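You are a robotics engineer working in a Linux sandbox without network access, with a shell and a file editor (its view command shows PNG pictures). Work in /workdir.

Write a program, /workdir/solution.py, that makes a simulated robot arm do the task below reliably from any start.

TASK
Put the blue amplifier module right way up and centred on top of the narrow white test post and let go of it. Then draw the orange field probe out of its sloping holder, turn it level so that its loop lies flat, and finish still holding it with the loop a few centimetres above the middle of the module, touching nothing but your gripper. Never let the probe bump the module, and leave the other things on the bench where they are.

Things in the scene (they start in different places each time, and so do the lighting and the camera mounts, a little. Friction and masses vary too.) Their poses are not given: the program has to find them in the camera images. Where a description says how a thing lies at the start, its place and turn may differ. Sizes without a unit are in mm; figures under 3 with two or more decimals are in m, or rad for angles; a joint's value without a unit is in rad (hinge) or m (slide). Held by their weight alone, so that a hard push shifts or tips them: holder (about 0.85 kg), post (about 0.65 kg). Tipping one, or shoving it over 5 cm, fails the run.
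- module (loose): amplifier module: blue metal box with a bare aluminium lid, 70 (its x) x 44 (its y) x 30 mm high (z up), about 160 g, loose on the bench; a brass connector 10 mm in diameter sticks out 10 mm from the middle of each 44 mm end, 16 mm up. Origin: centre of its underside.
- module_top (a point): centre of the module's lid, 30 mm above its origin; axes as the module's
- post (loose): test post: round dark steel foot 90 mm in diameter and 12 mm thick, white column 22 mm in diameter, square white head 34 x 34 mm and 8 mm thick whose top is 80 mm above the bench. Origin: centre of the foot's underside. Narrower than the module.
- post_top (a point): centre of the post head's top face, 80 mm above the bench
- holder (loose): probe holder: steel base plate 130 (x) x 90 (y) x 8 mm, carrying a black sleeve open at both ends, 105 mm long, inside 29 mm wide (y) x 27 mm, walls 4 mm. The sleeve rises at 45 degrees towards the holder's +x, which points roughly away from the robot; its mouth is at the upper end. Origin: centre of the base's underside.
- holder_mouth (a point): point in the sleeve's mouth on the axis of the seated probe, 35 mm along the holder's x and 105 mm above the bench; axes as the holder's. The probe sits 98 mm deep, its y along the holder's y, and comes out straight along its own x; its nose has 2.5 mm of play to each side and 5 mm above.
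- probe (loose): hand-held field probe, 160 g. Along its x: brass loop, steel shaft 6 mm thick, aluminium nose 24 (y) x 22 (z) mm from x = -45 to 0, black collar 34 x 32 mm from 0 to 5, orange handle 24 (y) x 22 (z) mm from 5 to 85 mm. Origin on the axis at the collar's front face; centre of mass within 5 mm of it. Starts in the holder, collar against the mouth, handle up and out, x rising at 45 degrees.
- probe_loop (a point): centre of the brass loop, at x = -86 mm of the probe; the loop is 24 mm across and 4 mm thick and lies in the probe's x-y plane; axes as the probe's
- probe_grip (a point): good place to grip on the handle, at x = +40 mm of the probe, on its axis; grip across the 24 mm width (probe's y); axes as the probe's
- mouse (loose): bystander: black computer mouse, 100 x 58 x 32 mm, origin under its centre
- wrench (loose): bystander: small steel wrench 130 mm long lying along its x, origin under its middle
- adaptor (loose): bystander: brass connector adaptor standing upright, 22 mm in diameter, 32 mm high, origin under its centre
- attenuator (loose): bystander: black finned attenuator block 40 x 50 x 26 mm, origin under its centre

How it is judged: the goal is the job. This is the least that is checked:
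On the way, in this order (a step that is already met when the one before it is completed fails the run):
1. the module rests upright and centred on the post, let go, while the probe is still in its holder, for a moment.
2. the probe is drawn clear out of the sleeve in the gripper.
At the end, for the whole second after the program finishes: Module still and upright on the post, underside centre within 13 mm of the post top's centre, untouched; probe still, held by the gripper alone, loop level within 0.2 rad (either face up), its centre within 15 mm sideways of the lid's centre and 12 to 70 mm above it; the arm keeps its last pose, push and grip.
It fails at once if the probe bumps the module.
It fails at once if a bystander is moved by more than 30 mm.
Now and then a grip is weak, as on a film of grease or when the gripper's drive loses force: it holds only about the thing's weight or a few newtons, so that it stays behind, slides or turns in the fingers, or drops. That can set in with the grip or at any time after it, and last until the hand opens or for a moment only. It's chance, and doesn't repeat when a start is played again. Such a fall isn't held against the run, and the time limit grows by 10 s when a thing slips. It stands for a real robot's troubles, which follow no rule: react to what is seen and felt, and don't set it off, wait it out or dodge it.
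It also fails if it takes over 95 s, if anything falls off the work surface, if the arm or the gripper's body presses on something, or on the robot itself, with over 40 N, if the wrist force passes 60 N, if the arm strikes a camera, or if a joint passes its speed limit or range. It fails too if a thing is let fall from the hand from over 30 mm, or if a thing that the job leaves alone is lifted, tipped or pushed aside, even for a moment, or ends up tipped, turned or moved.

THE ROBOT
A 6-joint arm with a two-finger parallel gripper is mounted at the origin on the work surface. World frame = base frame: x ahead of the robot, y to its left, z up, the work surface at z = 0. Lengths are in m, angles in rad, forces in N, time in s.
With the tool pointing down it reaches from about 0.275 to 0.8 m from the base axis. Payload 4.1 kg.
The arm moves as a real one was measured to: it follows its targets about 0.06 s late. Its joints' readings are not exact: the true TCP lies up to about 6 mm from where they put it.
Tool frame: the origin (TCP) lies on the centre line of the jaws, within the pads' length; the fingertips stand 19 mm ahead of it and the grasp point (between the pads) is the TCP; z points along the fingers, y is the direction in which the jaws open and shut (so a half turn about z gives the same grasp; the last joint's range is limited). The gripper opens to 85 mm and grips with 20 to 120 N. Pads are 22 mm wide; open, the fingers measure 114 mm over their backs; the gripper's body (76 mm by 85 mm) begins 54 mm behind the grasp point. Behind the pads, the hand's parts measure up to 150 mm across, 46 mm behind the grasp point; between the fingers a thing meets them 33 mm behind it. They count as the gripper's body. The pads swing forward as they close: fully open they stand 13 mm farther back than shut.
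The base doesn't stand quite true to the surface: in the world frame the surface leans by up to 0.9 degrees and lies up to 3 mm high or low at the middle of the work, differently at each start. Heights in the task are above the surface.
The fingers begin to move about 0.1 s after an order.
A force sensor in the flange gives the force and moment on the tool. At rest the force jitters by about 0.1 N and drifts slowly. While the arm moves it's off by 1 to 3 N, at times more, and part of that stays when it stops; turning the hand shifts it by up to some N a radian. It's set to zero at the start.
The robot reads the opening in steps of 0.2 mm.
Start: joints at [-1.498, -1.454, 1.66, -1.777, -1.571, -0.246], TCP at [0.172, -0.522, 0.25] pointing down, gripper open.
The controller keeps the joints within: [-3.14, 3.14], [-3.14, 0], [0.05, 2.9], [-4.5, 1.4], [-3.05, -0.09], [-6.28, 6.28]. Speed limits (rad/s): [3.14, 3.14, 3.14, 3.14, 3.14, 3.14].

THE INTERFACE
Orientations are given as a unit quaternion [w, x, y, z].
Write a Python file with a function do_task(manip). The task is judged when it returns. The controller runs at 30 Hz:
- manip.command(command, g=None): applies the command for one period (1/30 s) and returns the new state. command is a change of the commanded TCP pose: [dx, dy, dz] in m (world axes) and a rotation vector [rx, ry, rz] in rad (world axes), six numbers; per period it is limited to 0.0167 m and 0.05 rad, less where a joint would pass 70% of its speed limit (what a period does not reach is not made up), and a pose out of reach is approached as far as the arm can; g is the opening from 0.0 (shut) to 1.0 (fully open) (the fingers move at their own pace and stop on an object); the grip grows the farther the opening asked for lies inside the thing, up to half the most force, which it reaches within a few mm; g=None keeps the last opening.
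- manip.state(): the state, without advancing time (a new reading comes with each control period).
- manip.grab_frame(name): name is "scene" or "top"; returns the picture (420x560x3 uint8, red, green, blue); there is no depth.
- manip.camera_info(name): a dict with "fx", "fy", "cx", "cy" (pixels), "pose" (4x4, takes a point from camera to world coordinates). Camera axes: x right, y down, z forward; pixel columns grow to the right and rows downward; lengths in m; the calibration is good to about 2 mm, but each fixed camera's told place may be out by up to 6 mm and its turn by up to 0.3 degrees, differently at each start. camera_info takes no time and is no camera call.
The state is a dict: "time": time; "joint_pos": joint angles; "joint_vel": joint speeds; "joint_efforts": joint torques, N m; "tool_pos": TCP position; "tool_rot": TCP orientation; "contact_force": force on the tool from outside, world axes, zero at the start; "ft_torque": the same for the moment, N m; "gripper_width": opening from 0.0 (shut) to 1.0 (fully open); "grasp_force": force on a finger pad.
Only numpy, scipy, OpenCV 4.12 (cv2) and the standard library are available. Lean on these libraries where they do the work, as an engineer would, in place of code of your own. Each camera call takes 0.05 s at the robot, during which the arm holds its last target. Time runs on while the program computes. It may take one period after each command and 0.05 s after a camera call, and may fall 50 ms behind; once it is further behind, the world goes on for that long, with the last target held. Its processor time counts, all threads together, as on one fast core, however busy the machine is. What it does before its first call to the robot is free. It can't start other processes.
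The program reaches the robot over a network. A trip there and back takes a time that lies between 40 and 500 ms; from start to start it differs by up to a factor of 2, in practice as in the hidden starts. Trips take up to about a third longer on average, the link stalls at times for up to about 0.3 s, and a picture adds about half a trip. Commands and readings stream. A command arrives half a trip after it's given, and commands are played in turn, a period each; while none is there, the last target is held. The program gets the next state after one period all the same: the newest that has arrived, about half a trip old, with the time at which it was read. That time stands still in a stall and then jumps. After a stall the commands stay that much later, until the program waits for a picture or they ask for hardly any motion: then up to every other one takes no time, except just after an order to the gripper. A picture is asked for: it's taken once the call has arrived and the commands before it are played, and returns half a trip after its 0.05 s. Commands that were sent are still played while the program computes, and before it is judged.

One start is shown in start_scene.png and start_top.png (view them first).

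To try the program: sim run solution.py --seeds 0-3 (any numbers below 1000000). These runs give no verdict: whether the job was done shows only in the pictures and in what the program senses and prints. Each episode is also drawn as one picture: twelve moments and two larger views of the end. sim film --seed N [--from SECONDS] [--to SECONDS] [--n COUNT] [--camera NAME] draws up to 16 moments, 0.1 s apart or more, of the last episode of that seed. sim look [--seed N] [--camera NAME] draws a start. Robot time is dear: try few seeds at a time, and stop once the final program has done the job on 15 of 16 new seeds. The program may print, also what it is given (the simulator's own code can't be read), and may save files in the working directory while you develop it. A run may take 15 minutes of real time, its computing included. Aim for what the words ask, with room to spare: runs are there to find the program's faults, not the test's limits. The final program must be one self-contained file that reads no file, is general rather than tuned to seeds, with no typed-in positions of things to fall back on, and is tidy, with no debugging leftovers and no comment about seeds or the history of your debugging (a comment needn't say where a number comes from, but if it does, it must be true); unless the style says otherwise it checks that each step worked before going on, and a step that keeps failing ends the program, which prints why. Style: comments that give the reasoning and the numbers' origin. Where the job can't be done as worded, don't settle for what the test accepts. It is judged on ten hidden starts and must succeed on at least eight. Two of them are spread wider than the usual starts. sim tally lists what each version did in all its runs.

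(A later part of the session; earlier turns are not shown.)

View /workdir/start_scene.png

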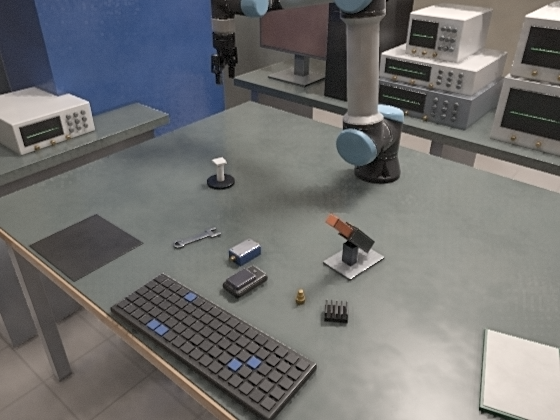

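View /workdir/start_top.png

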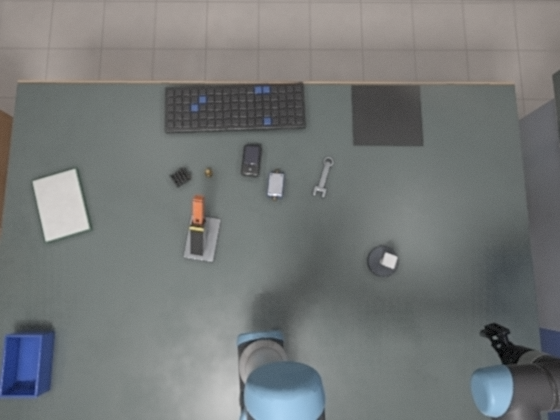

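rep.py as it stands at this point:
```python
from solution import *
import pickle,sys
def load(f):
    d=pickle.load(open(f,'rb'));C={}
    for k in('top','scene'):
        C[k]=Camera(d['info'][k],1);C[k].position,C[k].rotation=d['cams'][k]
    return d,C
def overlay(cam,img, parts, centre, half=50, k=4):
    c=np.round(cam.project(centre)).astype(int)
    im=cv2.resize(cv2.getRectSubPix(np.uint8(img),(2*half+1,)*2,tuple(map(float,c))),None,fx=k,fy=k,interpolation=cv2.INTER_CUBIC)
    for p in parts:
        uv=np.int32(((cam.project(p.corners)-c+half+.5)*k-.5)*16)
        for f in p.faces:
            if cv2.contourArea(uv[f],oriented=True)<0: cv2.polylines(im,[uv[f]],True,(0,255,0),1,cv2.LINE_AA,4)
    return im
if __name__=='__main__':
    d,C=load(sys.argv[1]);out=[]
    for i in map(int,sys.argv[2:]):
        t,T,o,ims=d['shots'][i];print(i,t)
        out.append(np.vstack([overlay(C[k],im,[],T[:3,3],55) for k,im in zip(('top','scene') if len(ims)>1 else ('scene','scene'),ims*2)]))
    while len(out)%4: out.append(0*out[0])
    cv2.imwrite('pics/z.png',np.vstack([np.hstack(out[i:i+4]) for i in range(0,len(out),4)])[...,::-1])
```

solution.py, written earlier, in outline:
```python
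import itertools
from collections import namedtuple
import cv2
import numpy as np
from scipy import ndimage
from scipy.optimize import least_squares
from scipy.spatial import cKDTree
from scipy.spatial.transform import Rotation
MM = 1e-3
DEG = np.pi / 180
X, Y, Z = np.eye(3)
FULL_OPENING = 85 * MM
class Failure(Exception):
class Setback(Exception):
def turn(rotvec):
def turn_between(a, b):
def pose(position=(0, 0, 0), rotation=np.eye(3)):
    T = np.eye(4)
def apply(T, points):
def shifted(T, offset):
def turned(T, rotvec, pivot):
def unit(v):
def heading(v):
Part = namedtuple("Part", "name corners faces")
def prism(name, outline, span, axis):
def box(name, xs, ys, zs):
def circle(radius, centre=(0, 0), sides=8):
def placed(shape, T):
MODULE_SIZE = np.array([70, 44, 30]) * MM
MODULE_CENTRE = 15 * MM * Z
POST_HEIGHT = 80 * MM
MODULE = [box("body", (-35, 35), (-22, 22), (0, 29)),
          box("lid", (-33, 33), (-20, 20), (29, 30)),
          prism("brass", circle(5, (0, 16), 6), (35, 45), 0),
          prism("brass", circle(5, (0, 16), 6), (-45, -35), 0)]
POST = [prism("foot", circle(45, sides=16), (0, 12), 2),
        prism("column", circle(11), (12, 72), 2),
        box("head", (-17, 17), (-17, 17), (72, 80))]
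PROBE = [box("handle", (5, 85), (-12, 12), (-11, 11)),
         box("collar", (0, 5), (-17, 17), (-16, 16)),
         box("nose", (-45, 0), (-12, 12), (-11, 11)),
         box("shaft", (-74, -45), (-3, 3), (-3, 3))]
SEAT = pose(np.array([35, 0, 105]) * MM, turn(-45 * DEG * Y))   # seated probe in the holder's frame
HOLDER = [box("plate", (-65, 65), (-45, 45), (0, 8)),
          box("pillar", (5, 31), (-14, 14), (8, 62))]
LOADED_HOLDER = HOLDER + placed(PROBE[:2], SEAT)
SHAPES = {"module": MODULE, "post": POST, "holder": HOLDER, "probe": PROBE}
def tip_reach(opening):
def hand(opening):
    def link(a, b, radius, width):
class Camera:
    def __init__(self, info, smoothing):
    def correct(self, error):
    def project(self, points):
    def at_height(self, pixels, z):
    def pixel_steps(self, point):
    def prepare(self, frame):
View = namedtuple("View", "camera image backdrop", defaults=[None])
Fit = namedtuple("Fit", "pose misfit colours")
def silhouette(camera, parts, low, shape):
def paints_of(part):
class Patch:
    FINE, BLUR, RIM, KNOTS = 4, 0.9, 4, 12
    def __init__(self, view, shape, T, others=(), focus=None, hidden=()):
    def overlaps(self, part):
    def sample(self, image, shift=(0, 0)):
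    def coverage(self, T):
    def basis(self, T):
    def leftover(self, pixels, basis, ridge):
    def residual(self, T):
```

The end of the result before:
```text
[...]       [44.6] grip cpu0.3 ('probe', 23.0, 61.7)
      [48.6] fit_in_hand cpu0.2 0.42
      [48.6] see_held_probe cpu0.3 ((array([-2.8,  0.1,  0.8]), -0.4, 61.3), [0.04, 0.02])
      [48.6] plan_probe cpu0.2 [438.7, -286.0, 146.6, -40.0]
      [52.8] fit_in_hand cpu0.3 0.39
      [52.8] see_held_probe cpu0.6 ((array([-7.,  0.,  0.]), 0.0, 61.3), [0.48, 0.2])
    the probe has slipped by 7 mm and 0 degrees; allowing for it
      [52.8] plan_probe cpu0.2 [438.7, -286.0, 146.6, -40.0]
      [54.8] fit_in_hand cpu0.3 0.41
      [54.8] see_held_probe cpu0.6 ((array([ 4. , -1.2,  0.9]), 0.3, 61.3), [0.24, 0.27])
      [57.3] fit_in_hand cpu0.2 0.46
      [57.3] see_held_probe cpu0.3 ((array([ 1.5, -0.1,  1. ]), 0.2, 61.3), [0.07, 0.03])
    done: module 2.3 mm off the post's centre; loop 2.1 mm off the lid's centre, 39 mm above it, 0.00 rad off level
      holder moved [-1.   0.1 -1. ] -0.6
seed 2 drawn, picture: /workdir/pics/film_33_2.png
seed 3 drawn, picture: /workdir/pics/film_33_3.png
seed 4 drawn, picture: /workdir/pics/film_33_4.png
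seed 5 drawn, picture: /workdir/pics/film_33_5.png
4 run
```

```bash
cd /workdir; cat > t9.py <<'E'
from rep import *
out=[]
for f,idx in(('11791',(2,5,7)),('11793',(2,4,5)),('11795',(2,7,8)),('11792',(2,5,6))):
    d,C=load(f'd3/r{f}.pkl');S=d['shots'];r=[]
    for i,(t,T,o,ims) in enumerate(S):
        if i==0: continue
        v=View(C['scene'],np.float32(ims[-1]),np.float32(S[0][3][1]))
        F=sight(v,hand(o),[T],np.zeros(3),3,focus=('pad','link'))
        print(f,i,round(t),(T[:3,3]*1e3).round(),T[:3,2].round(1),(v.camera.project(F.pose[:3,3])-v.camera.project(T[:3,3])).round(1),round(float(F.misfit),2))
    for i in idx:
        t,T,o,ims=S[i]
        im=overlay(C['scene'],ims[-1],placed(hand(o)[:1]+hand(o)[6:7],T),T[:3,3],60,4)
        c=np.round(C['scene'].project(T[:3,3]));m=cv2.resize(np.uint8(is_orange(np.float32(cv2.getRectSubPix(ims[-1],(121,121),tuple(c))))),None,fx=4,fy=4,interpolation=0)
        im[cv2.morphologyEx(m,cv2.MORPH_GRADIENT,np.ones((2,2)))>0]=(255,0,255);r.append(im)
    r.append(overlay(C['top'],ims[0],[],T[:3,3],60,4))
    out.append(np.hstack(r))
cv2.imwrite('pics/z.png',np.vstack(out)[...,::-1])
E
OMP_NUM_THREADS=1 python3 t9.py
```

View /workdir/pics/z.png

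```text
11791 1 6 [ 561. -158.  160.] [ 0.9 -0.2 -0.4] [ 0.2 -0.1] 0.28
11791 2 16 [ 430. -109.  145.] [ 0.  0. -1.] [-0.3 -0.4] 0.52
11791 3 26 [426. 336. 240.] [ 0.7  0.6 -0.4] [-0.5  0.2] 0.29
11791 4 34 [559. 274. 225.] [ 0.7  0.1 -0.7] [-0.7 -0. ] 0.51
11791 5 38 [ 526. -187.  243.] [ 0. -0. -1.] [-0.7 -0.2] 0.3
11791 6 40 [ 530. -189.  247.] [-0.  0. -1.] [-0.8 -0.1] 0.29
11791 7 43 [ 530. -189.  152.] [-0.  0. -1.] [-0.8 -0.1] 0.31
11791 8 44 [ 530. -189.  152.] [-0.  0. -1.] [-0.8 -0.2] 0.31
11793 1 7 [512. -53. 240.] [ 0.9 -0.1 -0.4] [0.1 0.1] 0.16
11793 2 16 [ 401. -134.  147.] [-0.  0. -1.] [-0.7  0. ] 0.3
11793 3 24 [573.   5. 240.] [ 0.9  0.  -0.4] [-0.2 -0.1] 0.15
11793 4 33 [705. 121. 223.] [ 0.7 -0.2 -0.7] [-0.8  0. ] 0.35
11793 5 37 [ 499. -216.  248.] [ 0. -0. -1.] [-0.7  0.1] 0.28
11793 6 39 [ 505. -221.  248.] [-0.1  0.1 -1. ] [-0.8  0. ] 0.28
11793 7 42 [ 502. -219.  153.] [-0.1  0.1 -1. ] [-0.8 -0.4] 0.31
11793 8 43 [ 502. -219.  153.] [-0.1  0.1 -1. ] [-0.8 -0.4] 0.31
11795 1 6 [ 513. -193.  240.] [ 0.8 -0.3 -0.4] [ 0.2 -0.1] 0.22
11795 2 16 [ 374. -232.  143.] [-0.  0. -1.] [-0.3 -0.4] 0.56
11795 3 24 [470. 337. 160.] [ 0.7  0.5 -0.4] [-0.4  0. ] 0.2
11795 4 33 [595. 160. 223.] [ 0.6 -0.3 -0.7] [-0.6  0.3] 0.24
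11795 5 38 [ 172. -522.  250.] [ 0. -0. -1.] [ 0.4 -0.6] 0.31
11795 6 49 [596. 161. 224.] [ 0.6 -0.3 -0.7] [-0.8  0.5] 0.55
11795 7 53 [ 469. -312.  242.] [-0. -0. -1.] [-0.6 -0.5] 0.48
11795 8 55 [ 475. -316.  242.] [ 0. -0. -1.] [-0.6 -0.5] 0.53
11795 9 57 [ 473. -315.  147.] [-0.  0. -1.] [-0.4 -0.4] 0.48
11795 10 58 [ 473. -315.  147.] [-0.  0. -1.] [-0.4 -0.3] 0.48
11792 1 7 [499. -71. 160.] [ 0.9 -0.1 -0.4] [ 0.2 -0.3] 0.18
11792 2 17 [ 560. -186.  144.] [ 0.  0. -1.] [-0.3 -0.3] 0.52
11792 3 26 [465. 384. 160.] [ 0.7  0.6 -0.4] [-0.5  0.2] 0.23
11792 4 35 [599. 250. 222.] [ 0.7  0.  -0.7] [-3.1 -2.9] 0.64
11792 5 39 [ 657. -266.  244.] [-0.  0. -1.] [-1. -0.] 0.34
11792 6 42 [ 658. -268.  149.] [-0.  0. -1.] [-0.8 -0.3] 0.34
11792 7 43 [ 658. -268.  149.] [-0.  0. -1.] [-0.8 -0.3] 0.33
```

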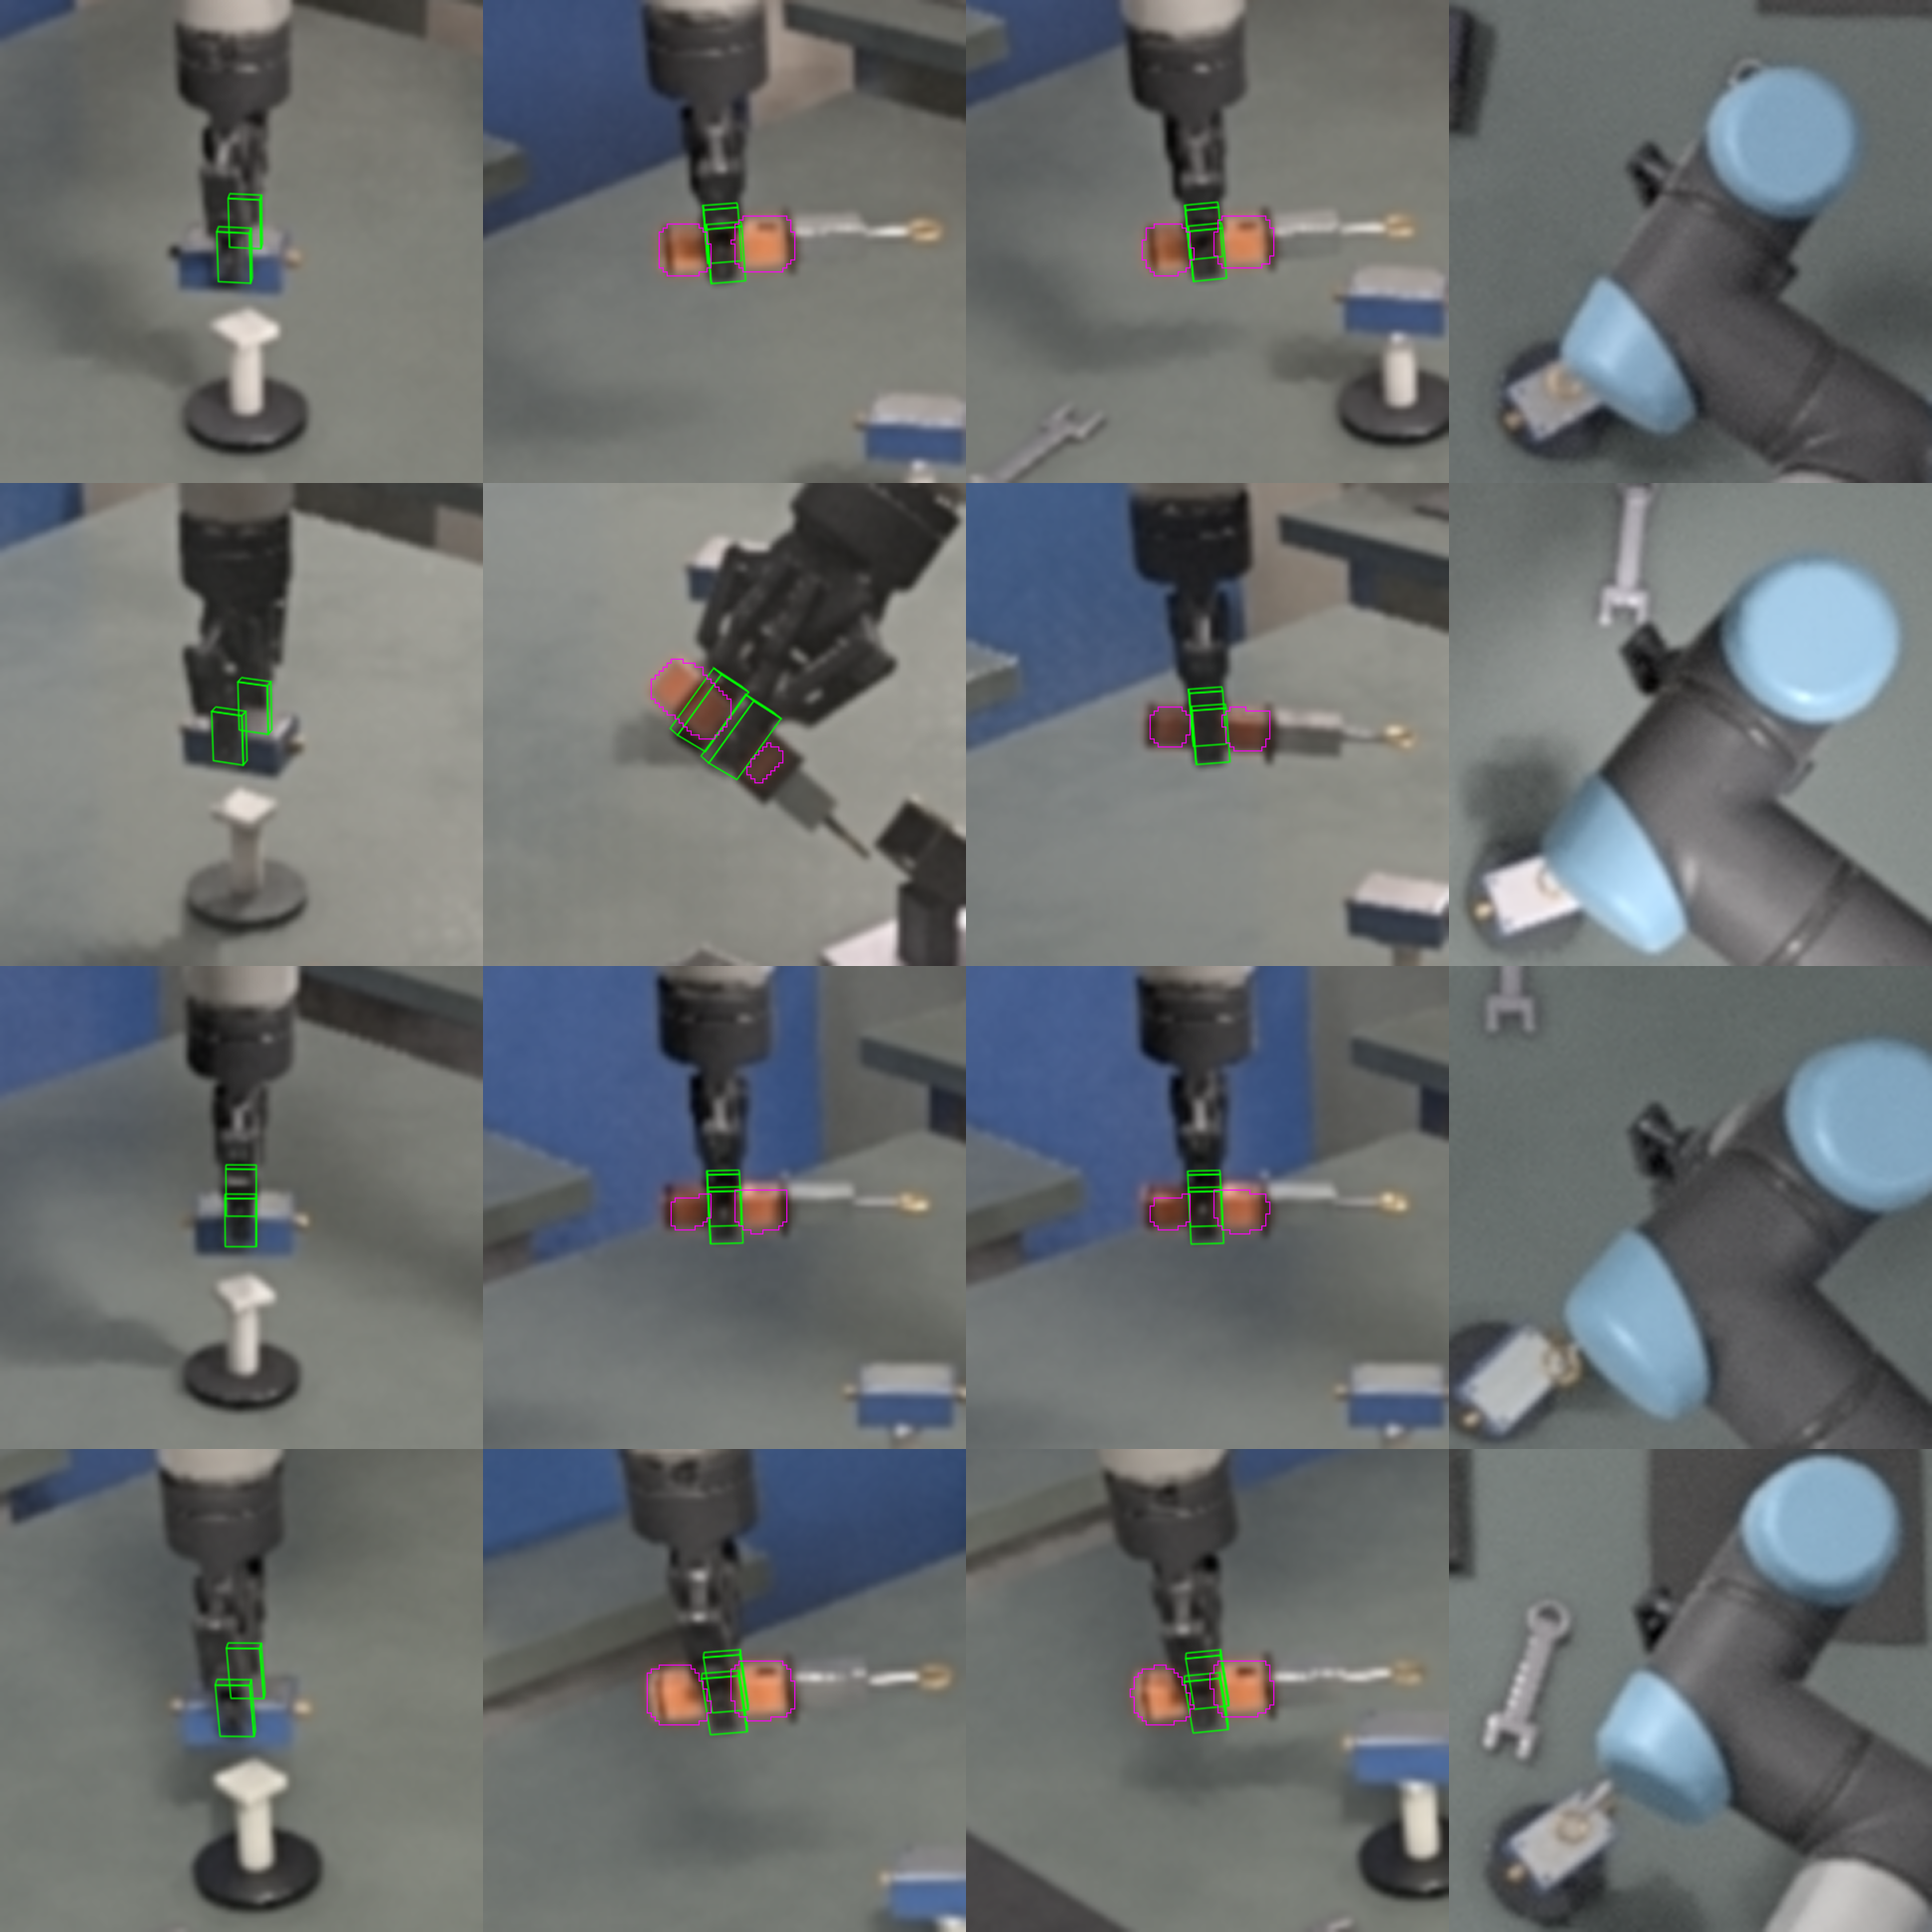

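```bash
cd /workdir; cat > tail2.py <<'E'

def do_task(manip):
    print(os.getpid())
    job=Job(manip);job.survey()
    for (x,y,z,yaw,tilt,g) in [(.45,-.3,.17,-30,65,1),(.55,-.2,.17,-20,65,1),(.45,-.2,.2,-80,50,1),(.45,-.15,.2,-20,0,1),(.45,-.15,.2,70,0,1),(.45,-.1,.24,60,55,1),(.42,-.1,.24,150,45,1),(.62,-.05,.24,0,65,1),(.62,-.05,.24,0,65,.4),(.6,.3,.26,25,65,1),(.45,.38,.24,40,65,1),(.45,.38,.24,40,0,1),(.45,.38,.24,-20,55,1)]:
        f=turn(yaw*DEG*Z);T=tool_pose((x,y,z),f@Y,f@turn(-tilt*DEG*Y)@-Z)
        T=min((T,T@pose(rotation=turn(np.pi*Z))),key=job.turning)
        try:
            job.arm.tick(opening=g*.085);job.travel(T);job.arm.set_jaws(g*.085);job.arm.settle();job.look()
        except Setback as e: print(x,y,yaw,e)
E
cat solution.py tail.py tail2.py > exp2.py; sim run exp2.py --seeds 2,5 2>&1 | cut -c1-200
```

```text
seed 2: ran (44.05 s, 1.23 s of it while the program computed)
  peaks (forces smoothed over 0.04 s; joint_speed as a share of its limit): {'wrist_N': 2.89, 'joint_speed': 0.46}
  printed:
    16616
      [1.0] survey cpu1.6 {'holder': [412.4, 261.5, 2.5, np.float64(5.0)], 'post': [430.0, -108.8, -2.2, np.float64(77.5)], 'probe': [447.1, 263.2, 107.6, np.float64(4.3)], 'module': [492.5, 72.5, 0.3
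seed 5: ran (42.86 s, 1.14 s of it while the program computed)
  peaks (forces smoothed over 0.04 s; joint_speed as a share of its limit): {'wrist_N': 4.37, 'joint_speed': 0.46}
  printed:
    16617
      [1.1] survey cpu1.8 {'holder': [461.5, 224.7, 4.9, np.float64(-25.7)], 'post': [373.5, -232.5, -2.3, np.float64(73.5)], 'probe': [493.7, 207.8, 109.5, np.float64(-26.4)], 'module': [553.7, -14.0
seed 2 drawn, picture: /workdir/pics/film_35_2.png
seed 5 drawn, picture: /workdir/pics/film_35_5.png
2 run
```

```bash
cd /workdir; cat > t10.py <<'E'
from rep import *
np.set_printoptions(suppress=True,linewidth=200,legacy='1.25')
obs=[];CC=[]
for k,f in enumerate(('16616','16617')):
    d,C=load(f'd3/r{f}.pkl');S=d['shots'];CC.append(C)
    for i,(t,T,o,ims) in enumerate(S):
        if i==0: continue
        for j,n in enumerate(C):
            v=View(C[n],np.float32(ims[j]),np.float32(S[0][3][j]))
            if n=='top' and T[2,2]<-.65: continue
            F=sight(v,hand(o),[T],np.zeros(3),5,focus=('pad','link'))
            if F.misfit<.4: obs.append((k,n,i,T,C[n].project(F.pose[:3,3]),F.misfit))
pickle.dump((obs,CC),open('obs.pkl','wb'))
E
OMP_NUM_THREADS=1 python3 t10.py; cat > t11.py <<'E'
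from rep import *
np.set_printoptions(suppress=True,linewidth=200,legacy='1.25')
obs,CC=pickle.load(open('obs.pkl','rb'))
def jac(T):
    q,(bend,_,joint,wrist,_)=posture(T);left=turn(q[0]*Z)@Y;p=T[:3,3]
    return np.array([np.cross(Z,p),np.cross(left,p-.1625*Z),np.cross(left,p-bend),np.cross(left,p-joint),np.cross(unit(wrist-joint),p-wrist)])
J=[jac(o[3]) for o in obs]
for name,(uj,ub,ud) in dict(cam=(0,0,0),joint=(1,0,0),bias=(0,1,0),dist=(0,0,1),jb=(1,1,0),all=(1,1,1)).items():
    def res(x):
        r=[]
        for k in (0,1):
            for j,n in enumerate(('top','scene')): CC[k][n].correct(x[k*17+j*6:k*17+j*6+6]*Calibration.CAMERA_SPREAD)
        for (k,n,i,T,px,m),Jq in zip(obs,J):
            j=n=='scene';c=CC[k][n]
            p=T[:3,3]+uj*x[k*17+12:k*17+17]*.2*DEG@Jq+ub*x[34+j]*3*MM*T[:3,2]
            u=(c.project(p)-c.centre)/c.focal;u=u*(1+ud*(x[36+j]*.005+x[38+j]*.05*u@u))*c.focal+c.centre
            r.append((u-px)/.25)
        return np.concatenate(r+[x])
    s=least_squares(res,np.zeros(40),loss='soft_l1');r=s.fun[:-40].reshape(-1,2)*.25
    print(name,round(s.cost,1),r.std(0).round(2),'joints',(s.x[12:17]*.2).round(2),(s.x[29:34]*.2).round(2),'bias',(s.x[34:36]*3).round(1),'f,k',(s.x[36:38]*.005).round(4),(s.x[38:]*.05).round(3))
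    if name in('cam','all'): print([(o[0],o[1][0],o[2],*rr.round(1)) for o,rr in zip(obs,r)])
E
python3 t11.py
```

```text
cam 49.5 [0.42 0.25] joints [0. 0. 0. 0. 0.] [0. 0. 0. 0. 0.] bias [0. 0.] f,k [0. 0.] [0. 0.]
[(0, 't', 1, 0.0, -0.2), (0, 's', 1, -0.6, -0.0), (0, 't', 2, 0.0, -0.1), (0, 's', 2, -0.2, -0.1), (0, 't', 3, 0.3, 0.3), (0, 's', 3, -1.2, 0.9), (0, 's', 4, 0.7, 0.1), (0, 's', 5, 0.4, 0.1), (0, 't', 6, -1.2, 0.2), (0, 's', 6, 0.4, -0.7), (0, 't', 8, -0.2, -0.1), (0, 's', 8, -0.2, 0.1), (0, 't', 9, -0.0, -0.1), (0, 's', 9, 0.0, -0.3), (0, 't', 10, 0.1, 0.1), (0, 's', 10, 0.3, 0.0), (0, 't', 11, -0.2, -0.3), (0, 's', 11, 0.1, -0.0), (0, 's', 12, -0.0, 0.3), (0, 't', 13, 0.8, 0.2), (0, 's', 13, -0.3, -0.2), (1, 't', 1, 0.1, -0.1), (1, 's', 1, -0.8, 0.1), (1, 't', 2, 0.1, -0.1), (1, 's', 2, -0.1, -0.1), (1, 't', 3, 0.1, 0.4), (1, 's', 4, 0.2, -0.0), (1, 's', 5, 0.4, 0.3), (1, 't', 6, -0.8, 0.2), (1, 's', 6, 0.5, -0.4), (1, 't', 8, -0.1, -0.2), (1, 's', 8, -0.1, 0.0), (1, 't', 9, 0.0, -0.1), (1, 's', 9, -0.1, 0.1), (1, 't', 10, -0.1, 0.2), (1, 's', 10, 0.2, 0.0), (1, 't', 11, -0.1, -0.1), (1, 's', 11, -0.0, 0.2), (1, 's', 12, -0.1, -0.1), (1, 't', 13, 0.5, 0.0), (1, 's', 13, -0.1, -0.2)]
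joint 37.0 [0.28 0.26] joints [-0.29  0.21 -0.14 -0.28 -0.04] [-0.3   0.18 -0.08 -0.24  0.05] bias [0. 0.] f,k [0. 0.] [0. 0.]
bias 31.9 [0.25 0.25] joints [ 0. -0. -0.  0.  0.] [ 0. -0.  0. -0. -0.] bias [-2.2 -1.5] f,k [0. 0.] [0. 0.]
dist 43.5 [0.39 0.24] joints [-0.  0. -0. -0.  0.] [-0. -0. -0.  0.  0.] bias [-0.  0.] f,k [-0.0047 -0.0102] [0.039 0.047]
jb 25.4 [0.21 0.24] joints [-0.29 -0.02  0.06 -0.16 -0.05] [-0.27 -0.04  0.14 -0.15  0.  ] bias [-2.2 -1.4] f,k [0. 0.] [0. 0.]
all 25.3 [0.22 0.23] joints [-0.27 -0.01  0.06 -0.16 -0.05] [-0.25 -0.03  0.14 -0.14  0.  ] bias [-2.2 -1.4] f,k [-0.0001 -0.0014] [0.005 0.006]
[(0, 't', 1, 0.0, -0.0), (0, 's', 1, -0.3, 0.0), (0, 't', 2, 0.1, 0.1), (0, 's', 2, 0.1, -0.1), (0, 't', 3, -0.0, -0.1), (0, 's', 3, -1.1, 1.0), (0, 's', 4, 0.4, 0.1), (0, 's', 5, 0.1, 0.1), (0, 't', 6, -0.4, 0.0), (0, 's', 6, 0.1, -0.6), (0, 't', 8, -0.0, -0.0), (0, 's', 8, -0.1, 0.1), (0, 't', 9, 0.1, -0.1), (0, 's', 9, 0.1, -0.3), (0, 't', 10, 0.1, 0.1), (0, 's', 10, 0.0, -0.0), (0, 't', 11, -0.1, -0.2), (0, 's', 11, -0.1, -0.1), (0, 's', 12, -0.0, 0.6), (0, 't', 13, 0.0, 0.3), (0, 's', 13, 0.1, -0.1), (1, 't', 1, 0.1, 0.0), (1, 's', 1, -0.3, 0.1), (1, 't', 2, 0.1, 0.0), (1, 's', 2, 0.2, -0.1), (1, 't', 3, -0.2, 0.0), (1, 's', 4, -0.0, -0.0), (1, 's', 5, 0.2, 0.3), (1, 't', 6, -0.0, -0.1), (1, 's', 6, 0.1, -0.3), (1, 't', 8, -0.1, -0.1), (1, 's', 8, -0.0, 0.0), (1, 't', 9, 0.1, -0.0), (1, 's', 9, -0.0, 0.0), (1, 't', 10, -0.1, 0.1), (1, 's', 10, -0.0, -0.1), (1, 't', 11, 0.1, 0.0), (1, 's', 11, -0.1, 0.1), (1, 's', 12, -0.0, 0.1), (1, 't', 13, -0.0, 0.0), (1, 's', 13, 0.2, -0.1)]
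```

```bash
cd /workdir; cat > ed.py <<'E'
class Ed:
    def __init__(s,f='solution.py'): s.f=f;s.s=open(f).read()
    def rep(s,a,b):
        assert s.s.count(a)==1,(s.s.count(a),a); s.s=s.s.replace(a,b)
    def between(s,a,b,new):
        i=s.s.index(a);j=s.s.index(b,i);s.s=s.s[:i]+new+s.s[j:]
    def save(s): open(s.f,'w').write(s.s)
E
cat > t12.py <<'E'
from solution import *
import pickle,vis,sys
sys.modules['vis']=vis
R=pickle.load(open('fits.pkl','rb'))
V=[(r[0],r[2].pose) for r in R[::2]]+[(r[1],r[5].pose) for r in R[::2]]
for a,b in((68,71),(70,73),(72,75),(74,77),(76,79),(78,81),(80,83)):
    H=HOLDER+placed([box("handle",(5,a),(-12,12),(-11,11)),PROBE[1],box("ring",(a,b),(-12,12),(-11,11)),box("handle",(b,85),(-12,12),(-11,11))],SEAT)
    c=[np.log((Patch(v,H,T,focus=('handle',)).residual(T)**2).sum()) for v,T in V];print(a,np.mean(c[:12]),np.mean(c[12:]))
E
python3 t12.py
```

```text
68 12.13609 11.887261
70 12.1469965 11.892329
72 12.152766 11.872879
74 12.14396 11.860985
76 12.12404 11.815213
78 12.111175 11.808602
80 12.11784 11.841186
```

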